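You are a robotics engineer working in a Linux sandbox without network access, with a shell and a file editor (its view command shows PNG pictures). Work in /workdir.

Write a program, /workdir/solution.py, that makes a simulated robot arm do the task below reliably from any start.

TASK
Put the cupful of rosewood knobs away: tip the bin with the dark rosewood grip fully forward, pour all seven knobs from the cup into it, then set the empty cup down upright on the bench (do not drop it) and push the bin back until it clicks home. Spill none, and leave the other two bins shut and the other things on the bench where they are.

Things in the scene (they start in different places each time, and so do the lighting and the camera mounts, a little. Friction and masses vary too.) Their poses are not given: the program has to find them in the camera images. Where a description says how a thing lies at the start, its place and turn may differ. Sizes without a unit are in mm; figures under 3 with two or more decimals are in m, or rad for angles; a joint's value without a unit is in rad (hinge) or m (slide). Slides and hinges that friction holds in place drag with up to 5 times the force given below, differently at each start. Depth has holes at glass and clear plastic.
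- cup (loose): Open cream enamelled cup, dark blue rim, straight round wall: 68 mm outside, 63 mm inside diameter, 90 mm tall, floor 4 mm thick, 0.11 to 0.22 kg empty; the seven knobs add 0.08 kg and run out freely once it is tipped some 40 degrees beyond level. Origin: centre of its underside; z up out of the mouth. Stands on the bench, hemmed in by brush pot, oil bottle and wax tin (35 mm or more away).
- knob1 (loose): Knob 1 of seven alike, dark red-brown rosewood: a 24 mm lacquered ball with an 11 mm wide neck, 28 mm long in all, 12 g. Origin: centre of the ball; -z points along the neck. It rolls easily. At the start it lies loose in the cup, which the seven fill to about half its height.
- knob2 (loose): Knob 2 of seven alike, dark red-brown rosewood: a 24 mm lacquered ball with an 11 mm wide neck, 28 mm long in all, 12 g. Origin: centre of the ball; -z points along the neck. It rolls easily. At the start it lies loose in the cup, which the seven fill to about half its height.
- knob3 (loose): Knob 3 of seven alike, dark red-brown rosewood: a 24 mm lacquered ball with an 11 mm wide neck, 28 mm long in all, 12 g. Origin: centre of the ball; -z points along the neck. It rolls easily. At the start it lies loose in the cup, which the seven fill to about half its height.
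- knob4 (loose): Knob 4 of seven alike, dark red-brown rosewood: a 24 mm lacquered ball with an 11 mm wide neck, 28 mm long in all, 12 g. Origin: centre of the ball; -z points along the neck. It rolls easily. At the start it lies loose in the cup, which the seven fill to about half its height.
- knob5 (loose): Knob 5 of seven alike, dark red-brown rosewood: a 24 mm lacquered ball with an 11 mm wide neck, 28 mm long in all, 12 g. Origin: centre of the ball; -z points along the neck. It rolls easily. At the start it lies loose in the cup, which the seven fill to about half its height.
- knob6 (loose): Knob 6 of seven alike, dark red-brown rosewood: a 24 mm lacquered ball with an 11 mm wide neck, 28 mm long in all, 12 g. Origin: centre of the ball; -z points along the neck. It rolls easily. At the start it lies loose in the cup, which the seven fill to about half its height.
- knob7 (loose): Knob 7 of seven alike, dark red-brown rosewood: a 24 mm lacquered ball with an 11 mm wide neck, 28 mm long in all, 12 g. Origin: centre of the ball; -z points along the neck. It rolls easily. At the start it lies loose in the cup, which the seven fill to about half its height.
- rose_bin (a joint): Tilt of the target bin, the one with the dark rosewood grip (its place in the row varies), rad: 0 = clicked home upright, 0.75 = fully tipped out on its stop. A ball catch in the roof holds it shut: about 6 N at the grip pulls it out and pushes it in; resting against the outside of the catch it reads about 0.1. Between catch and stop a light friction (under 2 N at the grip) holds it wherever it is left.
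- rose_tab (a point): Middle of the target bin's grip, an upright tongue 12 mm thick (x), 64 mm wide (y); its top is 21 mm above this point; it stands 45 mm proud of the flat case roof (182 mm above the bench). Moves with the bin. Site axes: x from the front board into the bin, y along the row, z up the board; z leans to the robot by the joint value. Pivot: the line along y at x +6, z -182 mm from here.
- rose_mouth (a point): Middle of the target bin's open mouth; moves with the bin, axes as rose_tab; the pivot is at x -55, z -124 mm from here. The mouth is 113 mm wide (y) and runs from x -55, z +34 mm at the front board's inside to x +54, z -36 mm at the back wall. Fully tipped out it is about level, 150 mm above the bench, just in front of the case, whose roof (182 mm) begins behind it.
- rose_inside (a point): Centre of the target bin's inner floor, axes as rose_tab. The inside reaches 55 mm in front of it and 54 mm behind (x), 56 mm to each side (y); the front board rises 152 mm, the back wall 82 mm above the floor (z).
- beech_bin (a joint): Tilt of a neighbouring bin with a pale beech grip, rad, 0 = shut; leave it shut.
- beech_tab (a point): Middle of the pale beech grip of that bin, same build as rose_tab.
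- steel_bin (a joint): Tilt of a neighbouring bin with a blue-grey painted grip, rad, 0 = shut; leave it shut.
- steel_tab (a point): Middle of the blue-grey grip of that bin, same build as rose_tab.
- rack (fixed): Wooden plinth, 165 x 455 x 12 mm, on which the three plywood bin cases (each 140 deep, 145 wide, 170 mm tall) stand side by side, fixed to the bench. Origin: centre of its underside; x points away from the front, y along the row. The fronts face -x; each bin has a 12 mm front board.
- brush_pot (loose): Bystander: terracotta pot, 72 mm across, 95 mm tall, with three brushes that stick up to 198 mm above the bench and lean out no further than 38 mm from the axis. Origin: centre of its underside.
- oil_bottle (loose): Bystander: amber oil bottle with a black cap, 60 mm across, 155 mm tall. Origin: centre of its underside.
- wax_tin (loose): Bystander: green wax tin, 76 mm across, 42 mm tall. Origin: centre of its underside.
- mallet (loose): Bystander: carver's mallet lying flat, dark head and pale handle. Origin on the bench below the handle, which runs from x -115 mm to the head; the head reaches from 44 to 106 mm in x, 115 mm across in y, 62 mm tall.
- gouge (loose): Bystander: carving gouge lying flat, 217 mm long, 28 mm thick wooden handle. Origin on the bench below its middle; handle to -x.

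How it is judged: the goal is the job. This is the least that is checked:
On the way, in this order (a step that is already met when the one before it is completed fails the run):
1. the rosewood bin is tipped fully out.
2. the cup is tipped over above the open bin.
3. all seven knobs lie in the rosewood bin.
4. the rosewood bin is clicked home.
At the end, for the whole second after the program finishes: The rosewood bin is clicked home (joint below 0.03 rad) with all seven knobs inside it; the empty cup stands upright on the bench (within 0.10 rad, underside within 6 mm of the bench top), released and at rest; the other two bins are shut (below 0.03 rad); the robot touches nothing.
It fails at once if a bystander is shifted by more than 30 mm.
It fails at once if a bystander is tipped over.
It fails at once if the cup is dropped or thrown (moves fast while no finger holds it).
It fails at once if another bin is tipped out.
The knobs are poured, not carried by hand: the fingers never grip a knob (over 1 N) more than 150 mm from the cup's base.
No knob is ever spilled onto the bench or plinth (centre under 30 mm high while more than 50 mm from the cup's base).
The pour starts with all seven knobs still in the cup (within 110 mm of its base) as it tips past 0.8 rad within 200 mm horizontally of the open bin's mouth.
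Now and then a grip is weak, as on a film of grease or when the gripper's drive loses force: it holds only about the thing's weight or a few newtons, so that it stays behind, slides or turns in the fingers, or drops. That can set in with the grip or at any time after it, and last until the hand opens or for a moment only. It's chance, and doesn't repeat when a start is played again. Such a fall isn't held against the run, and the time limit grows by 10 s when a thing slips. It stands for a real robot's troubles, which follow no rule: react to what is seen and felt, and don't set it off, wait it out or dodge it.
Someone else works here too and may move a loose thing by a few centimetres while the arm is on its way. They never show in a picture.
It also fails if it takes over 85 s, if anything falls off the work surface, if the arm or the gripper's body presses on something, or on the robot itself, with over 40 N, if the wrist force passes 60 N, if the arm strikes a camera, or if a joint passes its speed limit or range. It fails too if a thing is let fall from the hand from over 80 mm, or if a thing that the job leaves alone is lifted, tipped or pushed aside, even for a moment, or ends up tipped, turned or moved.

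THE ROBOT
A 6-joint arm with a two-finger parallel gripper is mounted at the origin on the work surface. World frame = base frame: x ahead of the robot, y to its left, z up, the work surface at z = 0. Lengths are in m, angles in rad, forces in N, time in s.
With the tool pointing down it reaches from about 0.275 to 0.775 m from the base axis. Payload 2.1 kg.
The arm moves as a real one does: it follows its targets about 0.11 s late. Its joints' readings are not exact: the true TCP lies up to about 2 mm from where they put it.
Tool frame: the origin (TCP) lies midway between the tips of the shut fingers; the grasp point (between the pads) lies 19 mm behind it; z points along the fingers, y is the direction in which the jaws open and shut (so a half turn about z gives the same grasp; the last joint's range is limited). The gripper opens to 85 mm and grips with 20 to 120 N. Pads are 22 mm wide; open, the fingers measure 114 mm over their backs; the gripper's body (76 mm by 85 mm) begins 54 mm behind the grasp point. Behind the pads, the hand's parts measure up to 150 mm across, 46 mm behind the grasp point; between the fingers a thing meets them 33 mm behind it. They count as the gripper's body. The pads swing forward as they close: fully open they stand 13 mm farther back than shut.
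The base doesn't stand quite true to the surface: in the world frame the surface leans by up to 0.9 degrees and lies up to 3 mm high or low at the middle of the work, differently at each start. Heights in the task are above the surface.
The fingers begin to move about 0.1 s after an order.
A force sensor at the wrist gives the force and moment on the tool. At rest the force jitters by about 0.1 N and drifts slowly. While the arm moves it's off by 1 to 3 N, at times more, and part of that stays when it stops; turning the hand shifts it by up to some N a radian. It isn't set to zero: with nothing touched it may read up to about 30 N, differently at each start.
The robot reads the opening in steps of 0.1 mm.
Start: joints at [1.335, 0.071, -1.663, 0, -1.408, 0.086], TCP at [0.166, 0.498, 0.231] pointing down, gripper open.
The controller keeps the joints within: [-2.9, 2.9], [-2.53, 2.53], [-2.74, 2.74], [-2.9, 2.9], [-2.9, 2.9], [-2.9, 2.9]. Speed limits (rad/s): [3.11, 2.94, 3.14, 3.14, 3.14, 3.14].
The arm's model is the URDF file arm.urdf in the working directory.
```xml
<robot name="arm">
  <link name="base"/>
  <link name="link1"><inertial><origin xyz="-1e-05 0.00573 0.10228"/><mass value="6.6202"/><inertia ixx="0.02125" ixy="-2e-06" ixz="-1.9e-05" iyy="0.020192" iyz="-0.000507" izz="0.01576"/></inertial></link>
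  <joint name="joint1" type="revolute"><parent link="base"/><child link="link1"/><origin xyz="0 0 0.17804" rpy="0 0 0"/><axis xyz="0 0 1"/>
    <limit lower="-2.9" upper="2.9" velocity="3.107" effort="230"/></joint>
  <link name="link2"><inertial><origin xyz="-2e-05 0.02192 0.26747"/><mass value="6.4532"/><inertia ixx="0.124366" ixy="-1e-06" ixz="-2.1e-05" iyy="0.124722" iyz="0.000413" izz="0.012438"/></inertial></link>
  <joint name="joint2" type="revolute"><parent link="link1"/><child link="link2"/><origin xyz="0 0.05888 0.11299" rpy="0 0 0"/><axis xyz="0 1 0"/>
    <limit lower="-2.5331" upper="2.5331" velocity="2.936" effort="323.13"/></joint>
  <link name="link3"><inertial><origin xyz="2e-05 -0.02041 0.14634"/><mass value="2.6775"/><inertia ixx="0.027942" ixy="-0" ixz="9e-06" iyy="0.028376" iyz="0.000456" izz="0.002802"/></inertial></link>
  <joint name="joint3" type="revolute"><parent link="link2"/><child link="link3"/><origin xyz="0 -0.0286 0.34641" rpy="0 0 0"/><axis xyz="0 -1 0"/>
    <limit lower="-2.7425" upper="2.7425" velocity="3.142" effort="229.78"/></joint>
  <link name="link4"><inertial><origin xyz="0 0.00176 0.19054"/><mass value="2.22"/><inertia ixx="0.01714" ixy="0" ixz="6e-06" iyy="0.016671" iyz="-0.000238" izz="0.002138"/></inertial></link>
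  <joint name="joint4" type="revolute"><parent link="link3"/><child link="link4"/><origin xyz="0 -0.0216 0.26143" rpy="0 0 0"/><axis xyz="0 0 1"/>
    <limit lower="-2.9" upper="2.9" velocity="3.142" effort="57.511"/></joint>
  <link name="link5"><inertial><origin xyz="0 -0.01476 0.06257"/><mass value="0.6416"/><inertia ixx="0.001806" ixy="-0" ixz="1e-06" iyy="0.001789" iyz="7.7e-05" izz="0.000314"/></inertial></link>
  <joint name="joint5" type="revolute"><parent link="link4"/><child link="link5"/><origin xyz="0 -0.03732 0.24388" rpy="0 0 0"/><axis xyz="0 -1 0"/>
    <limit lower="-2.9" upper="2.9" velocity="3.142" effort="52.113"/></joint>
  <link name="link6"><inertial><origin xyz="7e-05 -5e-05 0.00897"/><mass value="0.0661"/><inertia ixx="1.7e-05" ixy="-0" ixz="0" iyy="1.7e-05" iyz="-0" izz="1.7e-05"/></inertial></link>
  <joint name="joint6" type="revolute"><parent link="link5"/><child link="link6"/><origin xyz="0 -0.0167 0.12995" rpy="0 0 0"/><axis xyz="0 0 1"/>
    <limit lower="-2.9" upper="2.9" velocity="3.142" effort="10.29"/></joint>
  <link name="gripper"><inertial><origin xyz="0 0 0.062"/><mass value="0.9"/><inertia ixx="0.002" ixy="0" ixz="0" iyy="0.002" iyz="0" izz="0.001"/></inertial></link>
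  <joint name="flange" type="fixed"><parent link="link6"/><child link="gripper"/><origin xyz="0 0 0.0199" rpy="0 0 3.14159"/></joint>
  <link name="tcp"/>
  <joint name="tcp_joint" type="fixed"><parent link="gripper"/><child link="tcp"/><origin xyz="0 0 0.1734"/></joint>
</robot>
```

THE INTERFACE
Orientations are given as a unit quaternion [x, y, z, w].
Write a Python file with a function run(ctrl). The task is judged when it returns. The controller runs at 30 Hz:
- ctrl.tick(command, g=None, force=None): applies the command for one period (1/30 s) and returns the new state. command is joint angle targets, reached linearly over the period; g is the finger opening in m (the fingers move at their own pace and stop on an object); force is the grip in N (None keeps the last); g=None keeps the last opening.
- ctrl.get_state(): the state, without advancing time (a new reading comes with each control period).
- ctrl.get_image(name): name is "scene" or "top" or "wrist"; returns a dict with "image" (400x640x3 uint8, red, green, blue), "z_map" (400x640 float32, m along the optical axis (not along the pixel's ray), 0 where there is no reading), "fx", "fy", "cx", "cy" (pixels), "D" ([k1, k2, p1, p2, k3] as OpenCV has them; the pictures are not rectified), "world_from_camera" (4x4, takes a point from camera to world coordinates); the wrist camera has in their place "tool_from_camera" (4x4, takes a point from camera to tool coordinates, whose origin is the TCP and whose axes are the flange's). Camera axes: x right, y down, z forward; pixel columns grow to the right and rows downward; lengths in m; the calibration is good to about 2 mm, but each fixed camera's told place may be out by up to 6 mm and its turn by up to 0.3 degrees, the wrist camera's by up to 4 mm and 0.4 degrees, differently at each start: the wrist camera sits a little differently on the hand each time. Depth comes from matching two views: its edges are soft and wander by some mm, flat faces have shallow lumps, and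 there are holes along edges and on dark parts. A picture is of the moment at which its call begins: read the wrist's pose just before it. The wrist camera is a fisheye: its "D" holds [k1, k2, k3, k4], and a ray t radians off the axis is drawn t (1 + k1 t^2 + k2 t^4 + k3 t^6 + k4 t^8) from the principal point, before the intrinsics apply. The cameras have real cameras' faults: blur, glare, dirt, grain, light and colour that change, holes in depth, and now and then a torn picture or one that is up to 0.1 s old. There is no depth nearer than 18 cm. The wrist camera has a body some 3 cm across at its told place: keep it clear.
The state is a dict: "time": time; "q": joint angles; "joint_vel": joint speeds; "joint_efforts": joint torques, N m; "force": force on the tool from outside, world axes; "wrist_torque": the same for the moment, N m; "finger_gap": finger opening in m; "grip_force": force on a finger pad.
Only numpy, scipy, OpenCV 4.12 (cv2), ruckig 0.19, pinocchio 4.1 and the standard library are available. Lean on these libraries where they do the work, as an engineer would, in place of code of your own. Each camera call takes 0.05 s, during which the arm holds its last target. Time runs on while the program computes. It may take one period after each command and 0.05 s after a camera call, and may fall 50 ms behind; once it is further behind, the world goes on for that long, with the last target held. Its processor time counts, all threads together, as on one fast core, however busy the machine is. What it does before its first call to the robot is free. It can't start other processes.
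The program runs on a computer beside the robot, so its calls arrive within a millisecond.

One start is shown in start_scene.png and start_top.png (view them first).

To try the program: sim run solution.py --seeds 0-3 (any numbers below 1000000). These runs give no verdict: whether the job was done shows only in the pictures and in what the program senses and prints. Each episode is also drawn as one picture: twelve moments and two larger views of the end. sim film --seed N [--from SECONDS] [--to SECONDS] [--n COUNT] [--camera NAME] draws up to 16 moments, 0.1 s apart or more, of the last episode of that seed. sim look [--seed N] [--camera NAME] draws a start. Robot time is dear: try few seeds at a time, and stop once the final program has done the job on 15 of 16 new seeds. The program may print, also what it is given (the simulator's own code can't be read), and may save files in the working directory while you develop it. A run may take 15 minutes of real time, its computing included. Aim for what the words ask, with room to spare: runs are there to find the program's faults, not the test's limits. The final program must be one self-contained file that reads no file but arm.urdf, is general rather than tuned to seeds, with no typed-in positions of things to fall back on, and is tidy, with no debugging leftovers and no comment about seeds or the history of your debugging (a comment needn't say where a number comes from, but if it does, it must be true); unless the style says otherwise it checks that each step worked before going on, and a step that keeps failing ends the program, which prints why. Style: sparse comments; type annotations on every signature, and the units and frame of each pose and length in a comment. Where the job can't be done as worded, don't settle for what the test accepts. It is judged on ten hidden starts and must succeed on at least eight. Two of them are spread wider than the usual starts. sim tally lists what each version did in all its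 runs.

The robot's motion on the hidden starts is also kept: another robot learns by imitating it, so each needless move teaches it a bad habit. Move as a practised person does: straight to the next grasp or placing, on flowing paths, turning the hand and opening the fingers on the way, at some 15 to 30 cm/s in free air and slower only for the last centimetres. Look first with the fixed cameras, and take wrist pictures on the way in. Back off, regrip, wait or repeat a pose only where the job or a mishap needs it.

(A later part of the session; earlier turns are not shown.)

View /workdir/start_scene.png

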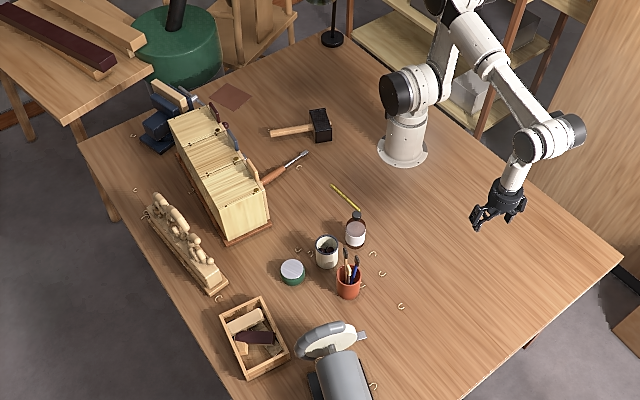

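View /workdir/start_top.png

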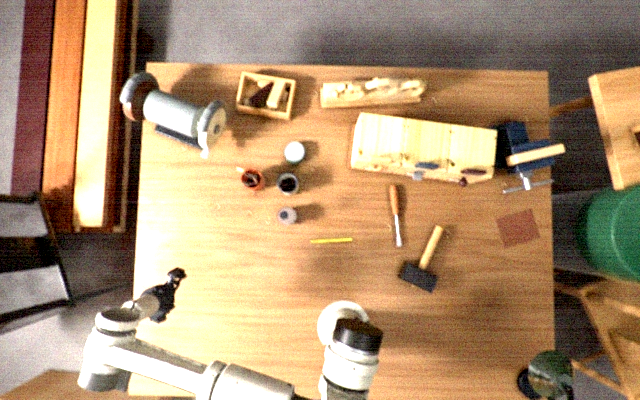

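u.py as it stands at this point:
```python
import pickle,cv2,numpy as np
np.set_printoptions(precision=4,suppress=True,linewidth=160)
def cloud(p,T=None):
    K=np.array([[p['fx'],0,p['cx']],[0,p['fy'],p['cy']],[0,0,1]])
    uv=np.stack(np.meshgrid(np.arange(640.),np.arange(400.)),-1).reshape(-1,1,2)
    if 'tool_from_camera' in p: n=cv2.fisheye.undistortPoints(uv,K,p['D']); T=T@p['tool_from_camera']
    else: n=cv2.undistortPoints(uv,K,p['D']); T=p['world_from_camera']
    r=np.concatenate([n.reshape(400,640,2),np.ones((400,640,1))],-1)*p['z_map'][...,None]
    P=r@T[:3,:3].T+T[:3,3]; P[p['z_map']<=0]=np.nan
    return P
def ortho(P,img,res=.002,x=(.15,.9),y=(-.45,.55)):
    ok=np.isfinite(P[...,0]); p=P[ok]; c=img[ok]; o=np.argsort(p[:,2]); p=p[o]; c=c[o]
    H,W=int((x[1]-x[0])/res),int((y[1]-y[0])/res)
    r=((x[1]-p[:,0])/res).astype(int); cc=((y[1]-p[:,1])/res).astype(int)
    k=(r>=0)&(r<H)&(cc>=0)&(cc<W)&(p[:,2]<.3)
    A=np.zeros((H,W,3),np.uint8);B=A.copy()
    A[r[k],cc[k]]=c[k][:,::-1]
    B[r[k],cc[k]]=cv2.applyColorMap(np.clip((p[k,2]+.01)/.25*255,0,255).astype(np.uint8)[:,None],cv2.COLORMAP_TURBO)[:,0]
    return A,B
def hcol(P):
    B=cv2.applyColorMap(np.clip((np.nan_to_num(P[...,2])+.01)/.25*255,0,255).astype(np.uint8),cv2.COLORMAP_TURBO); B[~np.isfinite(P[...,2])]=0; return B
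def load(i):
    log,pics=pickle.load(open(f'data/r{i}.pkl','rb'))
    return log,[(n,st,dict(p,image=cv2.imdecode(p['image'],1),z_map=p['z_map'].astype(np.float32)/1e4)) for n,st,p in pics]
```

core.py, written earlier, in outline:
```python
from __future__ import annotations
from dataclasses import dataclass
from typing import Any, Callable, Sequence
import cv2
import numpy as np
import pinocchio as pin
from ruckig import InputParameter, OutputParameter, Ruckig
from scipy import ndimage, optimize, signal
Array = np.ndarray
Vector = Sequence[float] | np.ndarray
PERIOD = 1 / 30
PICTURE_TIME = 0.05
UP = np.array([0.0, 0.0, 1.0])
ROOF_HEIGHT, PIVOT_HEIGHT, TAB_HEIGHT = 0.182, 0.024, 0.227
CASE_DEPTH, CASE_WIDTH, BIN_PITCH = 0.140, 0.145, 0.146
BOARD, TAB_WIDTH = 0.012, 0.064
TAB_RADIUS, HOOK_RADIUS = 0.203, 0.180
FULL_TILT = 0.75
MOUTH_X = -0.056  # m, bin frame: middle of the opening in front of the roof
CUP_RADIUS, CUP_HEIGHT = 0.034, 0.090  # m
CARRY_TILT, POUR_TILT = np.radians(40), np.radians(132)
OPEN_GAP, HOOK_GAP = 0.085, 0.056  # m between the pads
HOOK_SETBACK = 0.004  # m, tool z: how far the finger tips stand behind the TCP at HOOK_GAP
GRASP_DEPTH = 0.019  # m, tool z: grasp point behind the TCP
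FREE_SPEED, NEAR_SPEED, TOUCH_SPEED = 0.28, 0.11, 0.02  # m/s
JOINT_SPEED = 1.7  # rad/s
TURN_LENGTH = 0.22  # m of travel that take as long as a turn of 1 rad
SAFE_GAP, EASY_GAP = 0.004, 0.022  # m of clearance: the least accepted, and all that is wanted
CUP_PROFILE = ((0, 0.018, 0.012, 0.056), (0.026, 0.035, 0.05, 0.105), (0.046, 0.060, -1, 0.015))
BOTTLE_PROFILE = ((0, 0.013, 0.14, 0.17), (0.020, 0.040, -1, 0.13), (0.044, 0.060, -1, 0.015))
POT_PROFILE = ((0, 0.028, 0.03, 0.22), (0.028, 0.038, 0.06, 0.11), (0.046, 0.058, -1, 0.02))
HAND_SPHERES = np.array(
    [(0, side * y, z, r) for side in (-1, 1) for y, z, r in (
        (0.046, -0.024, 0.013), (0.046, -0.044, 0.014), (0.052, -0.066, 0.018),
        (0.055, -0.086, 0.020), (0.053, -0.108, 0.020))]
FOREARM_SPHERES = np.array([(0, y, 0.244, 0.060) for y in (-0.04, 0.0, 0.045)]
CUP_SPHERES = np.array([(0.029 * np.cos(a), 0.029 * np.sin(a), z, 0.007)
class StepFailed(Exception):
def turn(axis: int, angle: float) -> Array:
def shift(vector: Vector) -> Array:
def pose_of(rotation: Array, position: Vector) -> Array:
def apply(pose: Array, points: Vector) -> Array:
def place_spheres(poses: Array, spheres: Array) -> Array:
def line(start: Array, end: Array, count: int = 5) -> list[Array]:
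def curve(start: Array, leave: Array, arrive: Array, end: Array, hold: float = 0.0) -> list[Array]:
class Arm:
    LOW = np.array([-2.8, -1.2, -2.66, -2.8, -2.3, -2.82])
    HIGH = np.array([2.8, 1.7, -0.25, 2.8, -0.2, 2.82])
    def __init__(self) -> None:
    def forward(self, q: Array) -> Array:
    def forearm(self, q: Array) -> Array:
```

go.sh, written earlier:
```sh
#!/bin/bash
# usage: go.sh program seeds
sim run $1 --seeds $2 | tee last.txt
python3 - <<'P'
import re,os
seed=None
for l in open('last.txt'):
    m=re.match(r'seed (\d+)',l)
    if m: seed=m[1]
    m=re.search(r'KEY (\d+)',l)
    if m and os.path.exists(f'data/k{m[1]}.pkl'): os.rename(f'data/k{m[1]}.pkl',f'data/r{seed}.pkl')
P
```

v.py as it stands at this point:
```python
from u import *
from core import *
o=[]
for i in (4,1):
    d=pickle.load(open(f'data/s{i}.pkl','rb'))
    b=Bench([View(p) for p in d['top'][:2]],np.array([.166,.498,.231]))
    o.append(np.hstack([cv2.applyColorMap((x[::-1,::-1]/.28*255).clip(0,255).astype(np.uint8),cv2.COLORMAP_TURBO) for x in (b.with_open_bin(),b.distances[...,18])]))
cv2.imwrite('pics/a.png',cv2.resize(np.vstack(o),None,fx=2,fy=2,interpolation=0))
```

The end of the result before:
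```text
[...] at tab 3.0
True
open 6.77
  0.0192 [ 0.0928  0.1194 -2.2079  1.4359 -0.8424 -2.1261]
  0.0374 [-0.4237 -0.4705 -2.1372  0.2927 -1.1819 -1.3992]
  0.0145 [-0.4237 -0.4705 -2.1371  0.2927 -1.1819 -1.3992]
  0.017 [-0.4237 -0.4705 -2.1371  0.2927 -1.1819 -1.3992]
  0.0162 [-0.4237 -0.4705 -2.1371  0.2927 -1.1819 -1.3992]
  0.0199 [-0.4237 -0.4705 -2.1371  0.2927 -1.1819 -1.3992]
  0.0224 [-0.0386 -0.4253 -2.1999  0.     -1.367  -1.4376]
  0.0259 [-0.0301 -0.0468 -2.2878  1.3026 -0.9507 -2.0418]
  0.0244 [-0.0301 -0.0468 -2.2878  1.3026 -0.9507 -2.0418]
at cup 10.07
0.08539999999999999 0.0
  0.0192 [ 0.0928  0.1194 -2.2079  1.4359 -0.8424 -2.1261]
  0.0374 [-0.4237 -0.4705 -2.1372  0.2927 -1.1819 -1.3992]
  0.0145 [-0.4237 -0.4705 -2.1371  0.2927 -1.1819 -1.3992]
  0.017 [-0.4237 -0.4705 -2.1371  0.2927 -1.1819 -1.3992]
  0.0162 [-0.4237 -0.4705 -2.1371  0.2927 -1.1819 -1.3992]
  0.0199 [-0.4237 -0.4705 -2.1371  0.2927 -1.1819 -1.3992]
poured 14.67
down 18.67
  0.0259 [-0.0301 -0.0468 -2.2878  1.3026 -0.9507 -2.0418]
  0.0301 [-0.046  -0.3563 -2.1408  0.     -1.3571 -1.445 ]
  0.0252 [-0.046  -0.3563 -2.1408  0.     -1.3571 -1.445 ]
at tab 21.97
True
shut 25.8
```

```bash
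cd /workdir; cat core.py src/d_motion.py src/explore.py src/rec.py > dev.py; ./go.sh dev.py 4; cat > sheet.py <<'E'
from u import *
import sys
log,pics=load(sys.argv[1]);a,b=float(sys.argv[2]),float(sys.argv[3]);step=int(sys.argv[4]) if len(sys.argv)>4 else 1
im=[]
for n,st,p in [x for x in pics if a<=x[1]['time']<=b][::step]:
    i=cv2.resize(p['image'][...,::-1],(384,240),interpolation=cv2.INTER_AREA);cv2.putText(i,'%.1f'%st['time'],(4,18),0,.6,(0,255,255),2);im.append(i)
while len(im)%5: im.append(im[0]*0)
cv2.imwrite('pics/a.png',np.vstack([np.hstack(im[i:i+5]) for i in range(0,len(im),5)]))
E
python3 sheet.py 4 1 40 2
```

View /workdir/pics/a.png

```text
seed 4: ran (27.97 s, 0.57 s of it while the program computed)
  peaks (forces smoothed over 0.04 s; joint_speed as a share of its limit): {'wrist_N': 24.31, 'joint_speed': 0.52}
  printed:
    at tab 3.75
    False
    open 6.55
    at cup 10.5
    0.06566 45.5263589902097
    poured 15.85
    down 20.47
    at tab 24.4
    False
    shut 25.17
    KEY 15360 T 26.5
seed 4 drawn, picture: /workdir/pics/film_10_4.png
1 run
```

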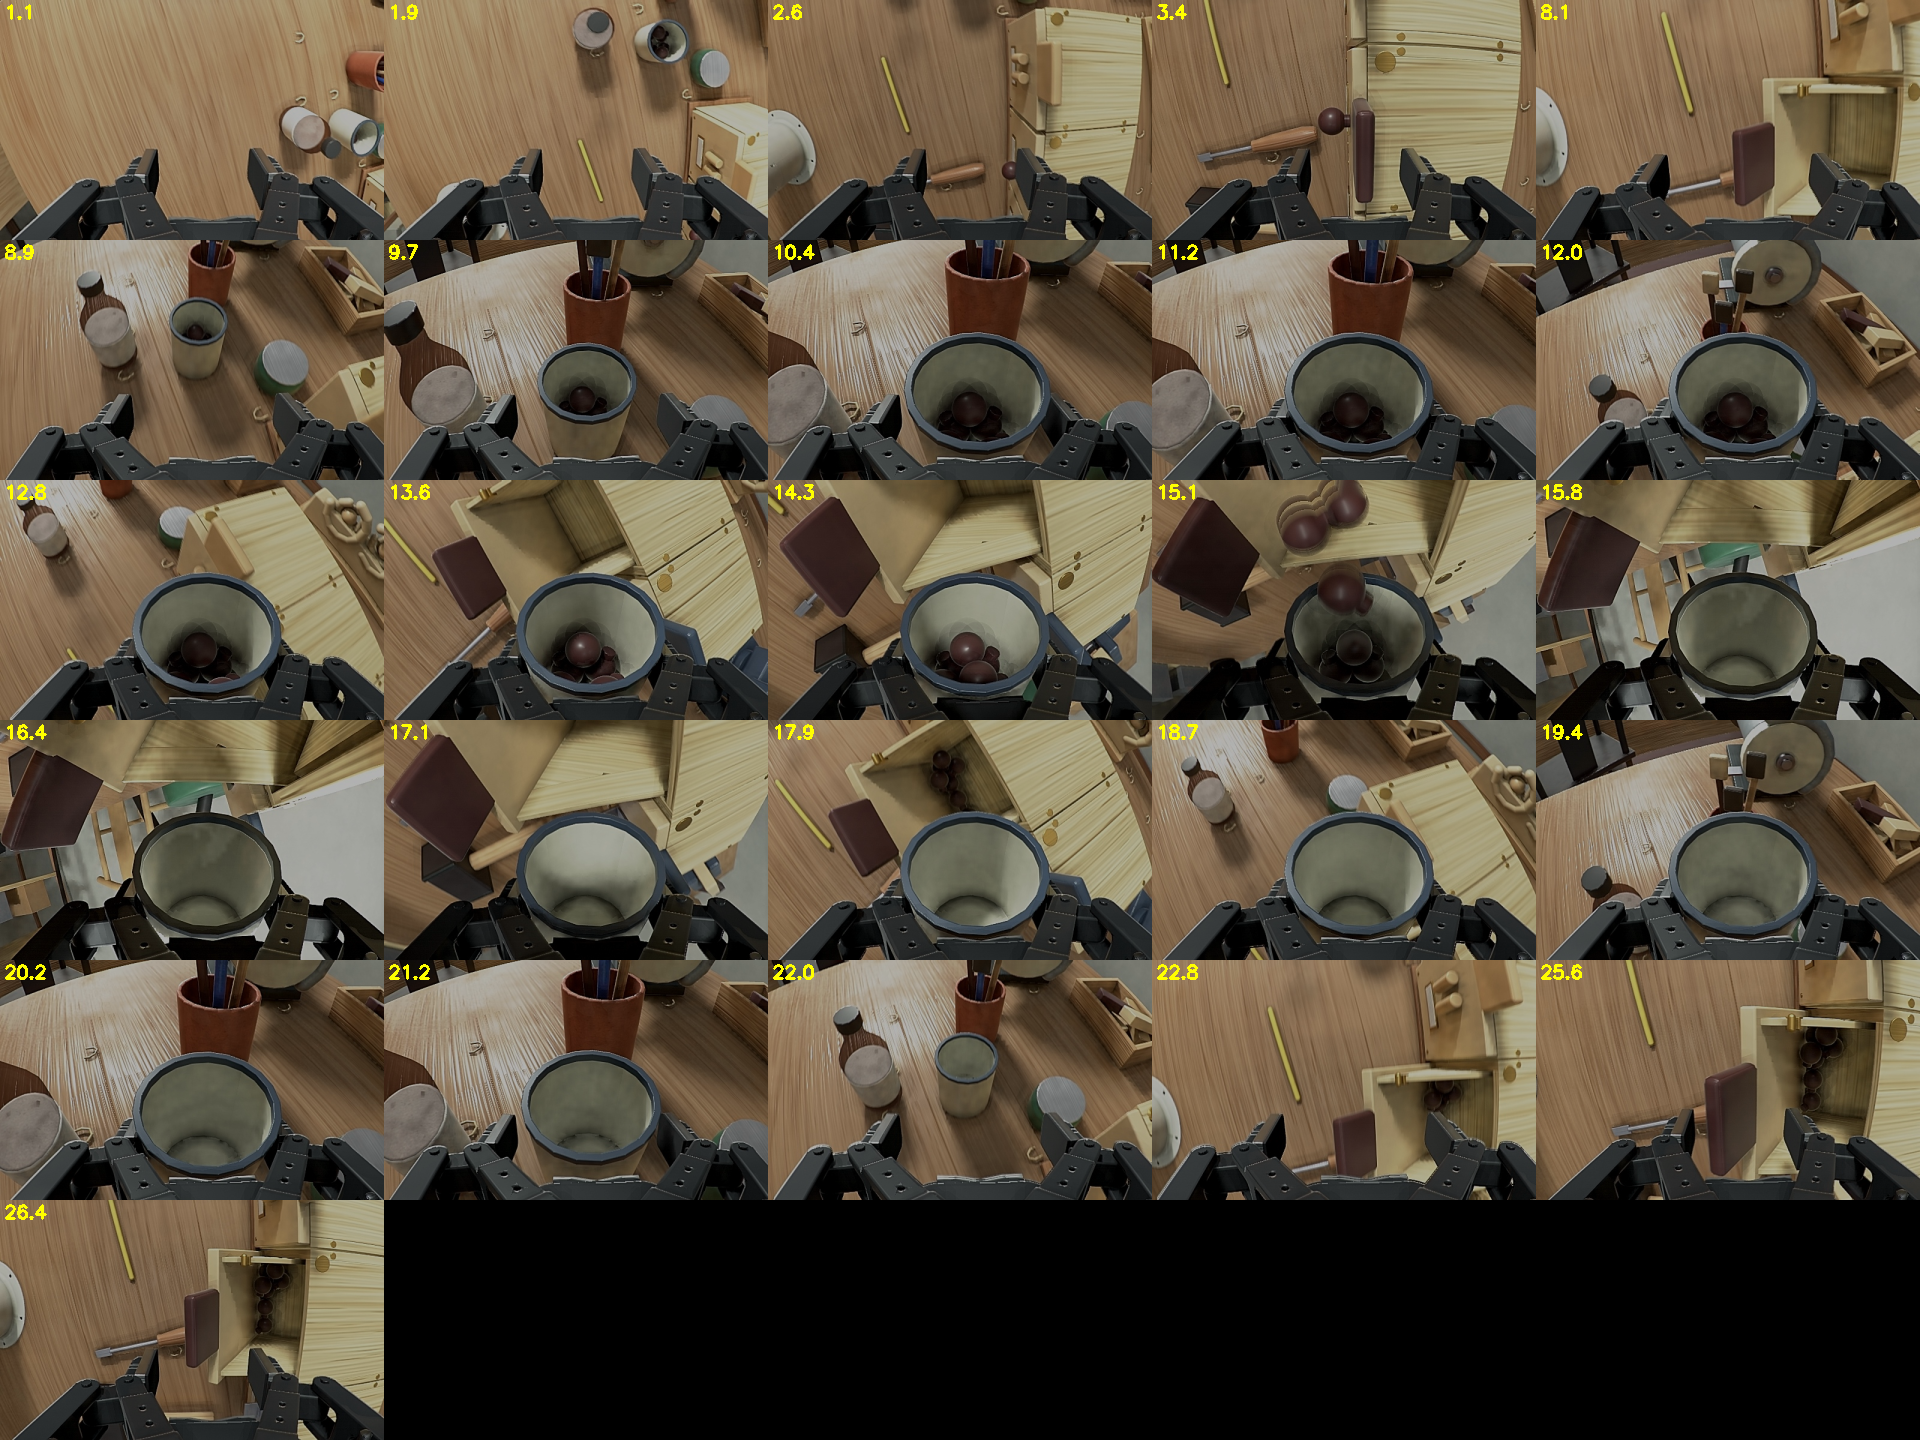

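```bash
cd /workdir; cat > ft.py <<'E'
from u import *
from core import *
import sys
np.set_printoptions(precision=1)
log,pics=load(sys.argv[1]);arm=Arm()
b=Bench([View(p[2]) for p in pics[:2]],np.array([.166,.498,.231]));I=np.linalg.inv(b.bin)
for a,c,k in zip(*[iter(map(float,sys.argv[2:]))]*3):
    L=[l for l in log if a<=l[2]['time']<=c];f0=L[0][2]['force'];print()
    for q,g,s in L[::int(k)]:
        print('%.2f'%s['time'],(I@arm.forward(q))[:3,3]*1e3,(I@arm.forward(s['q']))[:3,3]*1e3,I[:3,:3]@(s['force']-f0),round(s['finger_gap']*1e3,1),round(s['grip_force'],1),'v %.2f'%abs(s['joint_vel']).max())
E
python3 ft.py 4 3.7 6.9 2 24.3 25.5 1 12.5 13.5 1 10.5 11.3 2
```

```text

3.72 [ -8.   -0.  175.9] [ -8.2   0.3 176.8] [0. 0. 0.] 56.0 0.0 v 0.03
3.78 [ -8.   -0.  175.9] [ -8.    0.3 176.4] [-0.1  0.   0.1] 56.0 0.0 v 0.01
3.85 [ -8.1  -0.  175.9] [ -7.8   0.3 176.4] [-0.1  0.   0.3] 56.0 0.0 v 0.00
3.92 [ -8.5  -0.  175.9] [ -7.9   0.3 176.3] [-0.2  0.   0.4] 56.0 0.0 v 0.01
3.98 [ -9.7   0.  176. ] [ -8.2   0.3 175.9] [ 0.  -0.2  0.4] 56.0 0.0 v 0.02
4.05 [-12.   0. 176.] [ -9.3   0.2 175.4] [ 0.2 -0.2 -0.3] 56.0 0.0 v 0.06
4.12 [-14.9   0.  176.1] [-11.1   0.  175.2] [ 0.2 -0.  -0.3] 56.0 0.0 v 0.10
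4.18 [-18.2   0.  176.1] [-13.7  -0.2 175.4] [ 0.1 -0.8  0.2] 56.0 0.0 v 0.14
4.25 [-21.5   0.  176.1] [-16.7  -0.3 175.7] [ 0.1 -0.2 -0.3] 56.0 0.0 v 0.15
4.32 [-24.9   0.  176. ] [-19.9  -0.3 176.1] [ 0.2 -0.4 -0.6] 56.0 0.0 v 0.15
4.38 [-28.2   0.  176. ] [-23.1  -0.2 176.2] [-0.2 -0.  -0.1] 56.0 0.0 v 0.15
4.45 [-31.5  -0.  175.9] [-25.9  -0.1 176.3] [ 9.1 -1.9 -5.5] 56.0 4.6 v 0.14
4.52 [-34.9  -0.  175.8] [-28.7  -0.1 176.2] [ 8.3 -1.  -2.8] 56.0 4.2 v 0.14
4.58 [-38.2  -0.  175.6] [-32.   -0.1 176.1] [ 6.4 -0.8 -3. ] 56.0 3.2 v 0.15
4.65 [-41.8  -0.  175.4] [-35.6  -0.1 176. ] [ 4.4 -0.6 -1.2] 56.0 1.9 v 0.15
4.72 [-46.2   0.  174.9] [-39.7  -0.1 175.7] [ 1.3 -0.4 -0. ] 56.0 0.5 v 0.16
4.78 [-51.7   0.  174.3] [-43.9  -0.1 175.3] [ 3.8 -1.4  2.2] 56.0 1.8 v 0.19
4.85 [-58.2   0.  173.3] [-48.8  -0.1 174.7] [ 4.1 -0.7  2.4] 56.0 1.8 v 0.24
4.92 [-65.2   0.  171.9] [-54.9  -0.1 173.8] [ 3.8 -0.6  2.3] 56.0 1.8 v 0.29
4.98 [-72.3   0.  170.2] [-61.9  -0.1 172.6] [ 3.3 -1.3  0.6] 56.0 1.8 v 0.32
5.05 [-79.4   0.  168.3] [-69.   -0.1 171.1] [ 4.2 -1.  -1.9] 56.0 1.7 v 0.33
5.12 [-86.4   0.  166.1] [-76.1  -0.1 169.3] [ 4.5 -1.7 -2.8] 56.0 1.7 v 0.33
5.18 [-93.3   0.  163.5] [-83.1  -0.1 167.2] [ 4.5 -1.1 -2.3] 56.0 1.7 v 0.33
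5.25 [-100.     0.   160.7] [-90.   -0.1 164.8] [ 4.8 -0.8 -2.2] 56.0 1.6 v 0.33
5.32 [-106.7    0.   157.7] [-96.8  -0.  162.2] [ 4.4 -0.8 -1.4] 56.0 1.6 v 0.33
5.38 [-113.2    0.   154.3] [-103.5   -0.   159.3] [ 3.7 -0.8 -1.6] 56.0 1.6 v 0.33
5.45 [-119.6    0.   150.7] [-110.    -0.   156.1] [ 3.8 -0.9 -2.1] 56.0 1.5 v 0.32
5.52 [-125.7    0.   146.9] [-116.5   -0.   152.7] [ 4.3 -0.3 -1.8] 56.0 1.5 v 0.32
5.58 [-131.3    0.   143.2] [-122.7   -0.   149. ] [ 4.3  0.2 -0.2] 56.0 1.4 v 0.32
5.65 [-135.7    0.   140.1] [-128.5   -0.   145.3] [ 4.  -0.1 -0.8] 56.0 1.4 v 0.29
5.72 [-138.6   -0.   137.9] [-133.4   -0.   142.1] [ 3.6 -0.8  0.2] 56.0 1.3 v 0.23
5.78 [-140.3   -0.   136.6] [-137.     0.   139.6] [ 3.2 -0.4 -0.2] 56.0 1.2 v 0.15
5.85 [-141.4   -0.   135.7] [-139.2   -0.   137.8] [ 2.6 -0.4 -0.2] 56.0 1.1 v 0.09
5.92 [-142.4   -0.   134.9] [-140.7   -0.   136.5] [ 2.3 -0.4  0.4] 56.0 1.1 v 0.06
5.98 [-143.5   -0.   134. ] [-141.9   -0.1  135.4] [1.9 0.1 1.7] 56.0 1.1 v 0.06
6.05 [-144.5   -0.   133.1] [-143.    -0.1  134.4] [1.5 0.6 1.9] 56.0 1.1 v 0.06
6.12 [-145.5   -0.   132.3] [-144.    -0.1  133.5] [1.  0.3 1.9] 56.0 1.1 v 0.06
6.18 [-146.5   -0.   131.4] [-145.    -0.1  132.6] [1.4 0.2 2.1] 56.0 1.1 v 0.06
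6.25 [-147.5   -0.   130.5] [-146.    -0.1  131.8] [1.4 0.1 1.9] 56.0 1.1 v 0.06
6.32 [-148.5   -0.   129.6] [-147.    -0.1  130.9] [ 1.5 -0.2  1.6] 56.0 1.1 v 0.06
6.38 [-149.5   -0.   128.7] [-147.3   -0.   130.4] [ 4.6 -1.   8.6] 56.0 4.4 v 0.05
6.45 [-150.5   -0.   127.8] [-147.4    0.   130.2] [ 6.7 -1.5 11.2] 56.0 6.1 v 0.05
6.52 [-151.4   -0.   126.9] [-147.5   -0.   130. ] [ 8.5 -1.  16.2] 56.0 8.5 v 0.05
6.58 [-151.9   -0.   126.5] [-147.6   -0.   129.8] [10.1 -1.1 20.6] 56.0 10.7 v 0.04
6.65 [-151.8   -0.   126.6] [-147.7   -0.   129.7] [11.6 -1.2 21.4] 56.0 11.3 v 0.03
6.72 [-151.1   -0.   127.3] [-147.7   -0.   129.7] [11.8 -1.6 19.5] 56.0 10.9 v 0.00
6.78 [-149.2   -0.   129.2] [-147.6    0.   129.8] [ 9.7 -1.7 16.7] 56.0 9.2 v 0.02
6.85 [-146.2    0.   132.8] [-147.5    0.   130.3] [ 7.8 -1.8  3.6] 56.0 4.2 v 0.08

24.30 [-129.1   -0.   122.4] [-129.7   -0.1  124. ] [0. 0. 0.] 56.0 0.0 v 0.08
24.33 [-129.1   -0.   122.3] [-129.6   -0.1  123.1] [-0.3  0.2 -0.1] 56.0 0.0 v 0.06
24.37 [-129.1   -0.   122.3] [-129.5   -0.1  122.6] [-0.1  0.2  0.2] 56.0 0.0 v 0.04
24.40 [-129.1   -0.   122.3] [-129.4   -0.   122.4] [0.1 0.  0.3] 56.0 0.0 v 0.02
24.43 [-129.1   -0.   122.3] [-129.3   -0.   122.4] [ 0.4 -0.2  0.2] 56.0 0.0 v 0.01
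24.47 [-129.1   -0.   122.3] [-129.1   -0.   122.4] [ 0.3 -0.   0.4] 56.0 0.0 v 0.01
24.50 [-129.    -0.   122.3] [-129.1   -0.   122.4] [0.1 0.2 0.3] 56.0 0.0 v 0.01
24.53 [-128.7   -0.   122.3] [-129.     0.   122.4] [-0.1 -0.2  0.5] 56.0 0.0 v 0.00
24.57 [-128.    -0.   122.3] [-129.     0.   122.4] [0.  0.2 0.5] 56.0 0.0 v 0.01
24.60 [-127.     0.   122.5] [-129.     0.   122.3] [-0.2  0.2  0.2] 56.0 0.0 v 0.02
24.63 [-125.5    0.   122.8] [-128.7    0.   122.2] [-0.6 -0.1 -0.1] 56.0 0.0 v 0.04
24.67 [-123.5    0.   123.3] [-128.1    0.1  122.3] [-0.6  0.1  0. ] 56.0 0.0 v 0.08
24.70 [-121.2    0.   124.2] [-126.9    0.2  122.6] [-0.2  0.6  0.2] 56.0 0.0 v 0.12
24.73 [-118.6    0.   125.4] [-125.3    0.3  123.1] [ 0.1  0.2 -0. ] 56.0 0.0 v 0.17
24.77 [-115.8    0.   127. ] [-123.3    0.4  123.8] [ 0.5 -0.   0.5] 56.0 0.0 v 0.21
24.80 [-113.     0.   128.9] [-120.7    0.4  124.8] [-0.   0.1  0.4] 56.0 0.0 v 0.24
24.83 [-110.2    0.   131.1] [-118.     0.4  126. ] [ 0.1 -0.4  0.1] 56.0 0.0 v 0.27
24.87 [-107.4    0.   133.4] [-115.4    0.4  127.5] [-1.2 -0.4 -1.8] 56.0 1.6 v 0.28
24.90 [-104.6    0.   135.8] [-113.4    0.2  129.1] [-7.1  2.1  2.5] 56.0 3.5 v 0.29
24.93 [-101.8    0.   138.2] [-111.3    0.2  130.9] [-9.9  3.1  5.6] 56.0 4.9 v 0.30
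24.97 [-99.    0.  140.5] [-109.     0.2  133. ] [-12.4   3.4   8. ] 56.0 6.1 v 0.31
25.00 [-96.1   0.  142.7] [-106.4    0.2  135.3] [-14.    3.7  10.7] 56.0 6.8 v 0.31
25.03 [-93.2   0.  145. ] [-103.6    0.2  137.7] [-14.    3.5  10.8] 56.0 7.2 v 0.32
25.07 [-90.3   0.  147.1] [-100.8    0.2  140.2] [-14.2   3.9  12.1] 56.0 7.4 v 0.32
25.10 [-87.3   0.  149.2] [-97.8   0.2 142.6] [-14.5   3.6  13.8] 56.0 7.5 v 0.32
25.13 [-84.2   0.  151.3] [-94.9   0.3 144.9] [-14.8   4.7  14.7] 56.0 7.6 v 0.32
25.17 [-81.2   0.  153.3] [-91.9   0.3 147.2] [-15.8   4.1  15.7] 56.0 7.7 v 0.33
25.20 [-81.2   0.  153.3] [-88.9   0.3 149.4] [-15.    4.7  16.9] 56.0 7.9 v 0.32
25.28 [-81.4   0.  153.3] [-83.4   0.2 152.7] [-14.    2.3  17.6] 56.0 7.5 v 0.11
25.32 [-81.9   0.  153.3] [-82.5   0.2 153. ] [-11.3   1.2  13.7] 56.0 6.0 v 0.05
25.35 [-82.8   0.  153.3] [-82.4   0.2 153. ] [-10.7   1.7  13.2] 56.0 5.7 v 0.01
25.38 [-84.1   0.  153.4] [-82.5   0.1 153. ] [-8.7  1.3  9.8] 56.0 4.5 v 0.02
25.42 [-85.8   0.  153.6] [-82.6   0.1 153. ] [-4.2  1.2  4.6] 56.0 2.1 v 0.05
25.45 [-87.8   0.  154. ] [-82.9   0.1 153. ] [-0.2  0.4  0.3] 56.0 0.2 v 0.09
25.48 [-89.9   0.  154.9] [-83.8  -0.1 153. ] [ 0.1 -0.3 -0.1] 56.0 0.0 v 0.13

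12.52 [-72.4 127.7 231.9] [-72.9 157.3 230.7] [0. 0. 0.] 65.7 45.5 v 0.54
12.55 [-72.2 118.4 232.2] [-73.  148.3 231.2] [ 0.2 -0.3 -1. ] 65.7 45.5 v 0.59
12.58 [-72.  109.  232.4] [-72.9 138.8 231.6] [-0.1  0.1 -1. ] 65.7 45.5 v 0.57
12.62 [-71.8  99.7 232.3] [-72.7 129.3 232.1] [-0.5  0.  -0.2] 65.7 45.5 v 0.55
12.65 [-71.6  90.3 232.2] [-72.4 119.8 232.4] [ 0.5  0.2 -0.2] 65.7 45.5 v 0.53
12.68 [-71.4  81.  231.8] [-72.1 110.3 232.6] [ 1.1  0.4 -0.5] 65.7 45.5 v 0.51
12.72 [-71.2  71.7 231.4] [-71.9 100.9 232.6] [-1.1  0.2 -0.2] 65.7 45.5 v 0.50
12.75 [-71.   62.4 230.7] [-71.7  91.5 232.5] [-1.8 -0.3  0.3] 65.7 45.5 v 0.49
12.78 [-70.7  46.1 229.3] [-71.5  82.1 232.2] [ 0.2  0.5 -0.1] 65.7 45.5 v 0.49
12.87 [-70.4  29.9 227.4] [-70.8  57.9 230.9] [-0.  -0.7 -0.3] 65.7 45.4 v 0.35
12.90 [-70.2  20.6 226. ] [-70.6  50.  230.4] [-0.2  0.2  0.5] 65.7 45.5 v 0.39
12.93 [-70.   11.4 224.6] [-70.5  41.1 229.5] [-0.8 -0.6 -0. ] 65.7 45.5 v 0.43
12.97 [-69.8   2.3 223. ] [-70.3  31.7 228.4] [-0.4 -0.   0.6] 65.7 45.5 v 0.42
13.00 [-69.6  -6.9 221.2] [-70.2  22.3 227.1] [0.4 0.2 0.3] 65.7 45.5 v 0.40
13.03 [-69.4 -16.  219.2] [-70.2  13.  225.6] [0.1 0.1 0.4] 65.7 45.4 v 0.38
13.07 [-69.2 -25.  217.1] [-70.    3.8 223.9] [-0.3 -0.  -0.1] 65.7 45.5 v 0.38
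13.10 [-69.1 -33.8 214.8] [-69.8  -5.4 222.1] [-0.5  0.3 -0.4] 65.7 45.5 v 0.38
13.13 [-69.  -42.1 212.4] [-69.6 -14.6 220.1] [-0.1 -0.9 -1.3] 65.7 45.5 v 0.37
13.17 [-69.3 -54.6 208.2] [-69.4 -23.6 218. ] [ 0.3  0.1 -1.1] 65.7 45.5 v 0.37
13.25 [-69.8 -63.5 204.5] [-69.5 -45.4 211.8] [-0.6 -1.1 -1. ] 65.7 45.4 v 0.36
13.28 [-70.2 -66.9 202.7] [-69.7 -51.8 209.7] [-0.7  0.7 -0.2] 65.7 45.4 v 0.58
13.32 [-70.5 -69.2 201.2] [-70.  -58.3 207.8] [-1.5 -1.3  0.4] 65.7 45.4 v 0.77
13.35 [-70.8 -70.6 200. ] [-70.4 -63.9 205.8] [-2.2 -1.9  0.2] 65.7 45.4 v 0.90
13.38 [-70.9 -71.4 199. ] [-70.9 -68.  203.9] [-1.6 -1.1 -0.7] 65.7 45.4 v 1.00
13.42 [-71.  -71.9 198.1] [-71.4 -70.7 202.2] [-0.8 -1.  -0.5] 65.7 45.4 v 1.10
13.45 [-71.1 -72.3 197.2] [-71.8 -72.3 200.9] [-0.1 -1.2 -0.1] 65.7 45.4 v 1.18
13.48 [-71.2 -72.6 196.3] [-72.  -73.1 199.8] [-0.9 -1.  -0.5] 65.7 45.4 v 1.23

10.50 [-77.7 363.6  24.9] [-78.  363.5  24.8] [0. 0. 0.] 85.0 0.0 v 0.01
10.57 [-77.7 363.6  24.9] [-77.7 363.5  24.9] [0.4 0.5 0.1] 85.0 0.0 v 0.00
10.63 [-77.7 363.6  24.9] [-77.7 363.5  24.9] [ 0.2  0.3 -0.1] 81.6 0.0 v 0.00
10.70 [-77.7 363.6  24.9] [-77.7 363.5  25. ] [0.3 0.5 0.2] 72.8 0.0 v 0.00
10.77 [-77.7 363.6  24.9] [-77.5 363.6  25.2] [0.9 1.4 0.9] 65.7 45.5 v 0.01
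10.83 [-77.7 363.6  24.9] [-77.4 363.6  25.2] [-0.   0.7 -0.1] 65.7 45.5 v 0.00
10.95 [-77.7 363.6  25.2] [-77.4 363.6  25.2] [-0.3  0.8 -0. ] 65.7 45.5 v 0.00
11.02 [-77.7 363.6  26.5] [-77.4 363.6  25.2] [ 0.3  0.6 -2.4] 65.7 45.5 v 0.03
11.08 [-77.7 363.6  29.8] [-77.3 363.4  25.7] [ 0.1  0.5 -2.8] 65.7 45.5 v 0.09
11.15 [-77.6 363.6  35.2] [-77.4 363.3  27.8] [ 0.4  0.2 -3.2] 65.7 45.5 v 0.18
11.22 [-77.6 363.6  42.3] [-77.6 363.3  31.9] [ 0.   0.3 -3.2] 65.7 45.5 v 0.27
```

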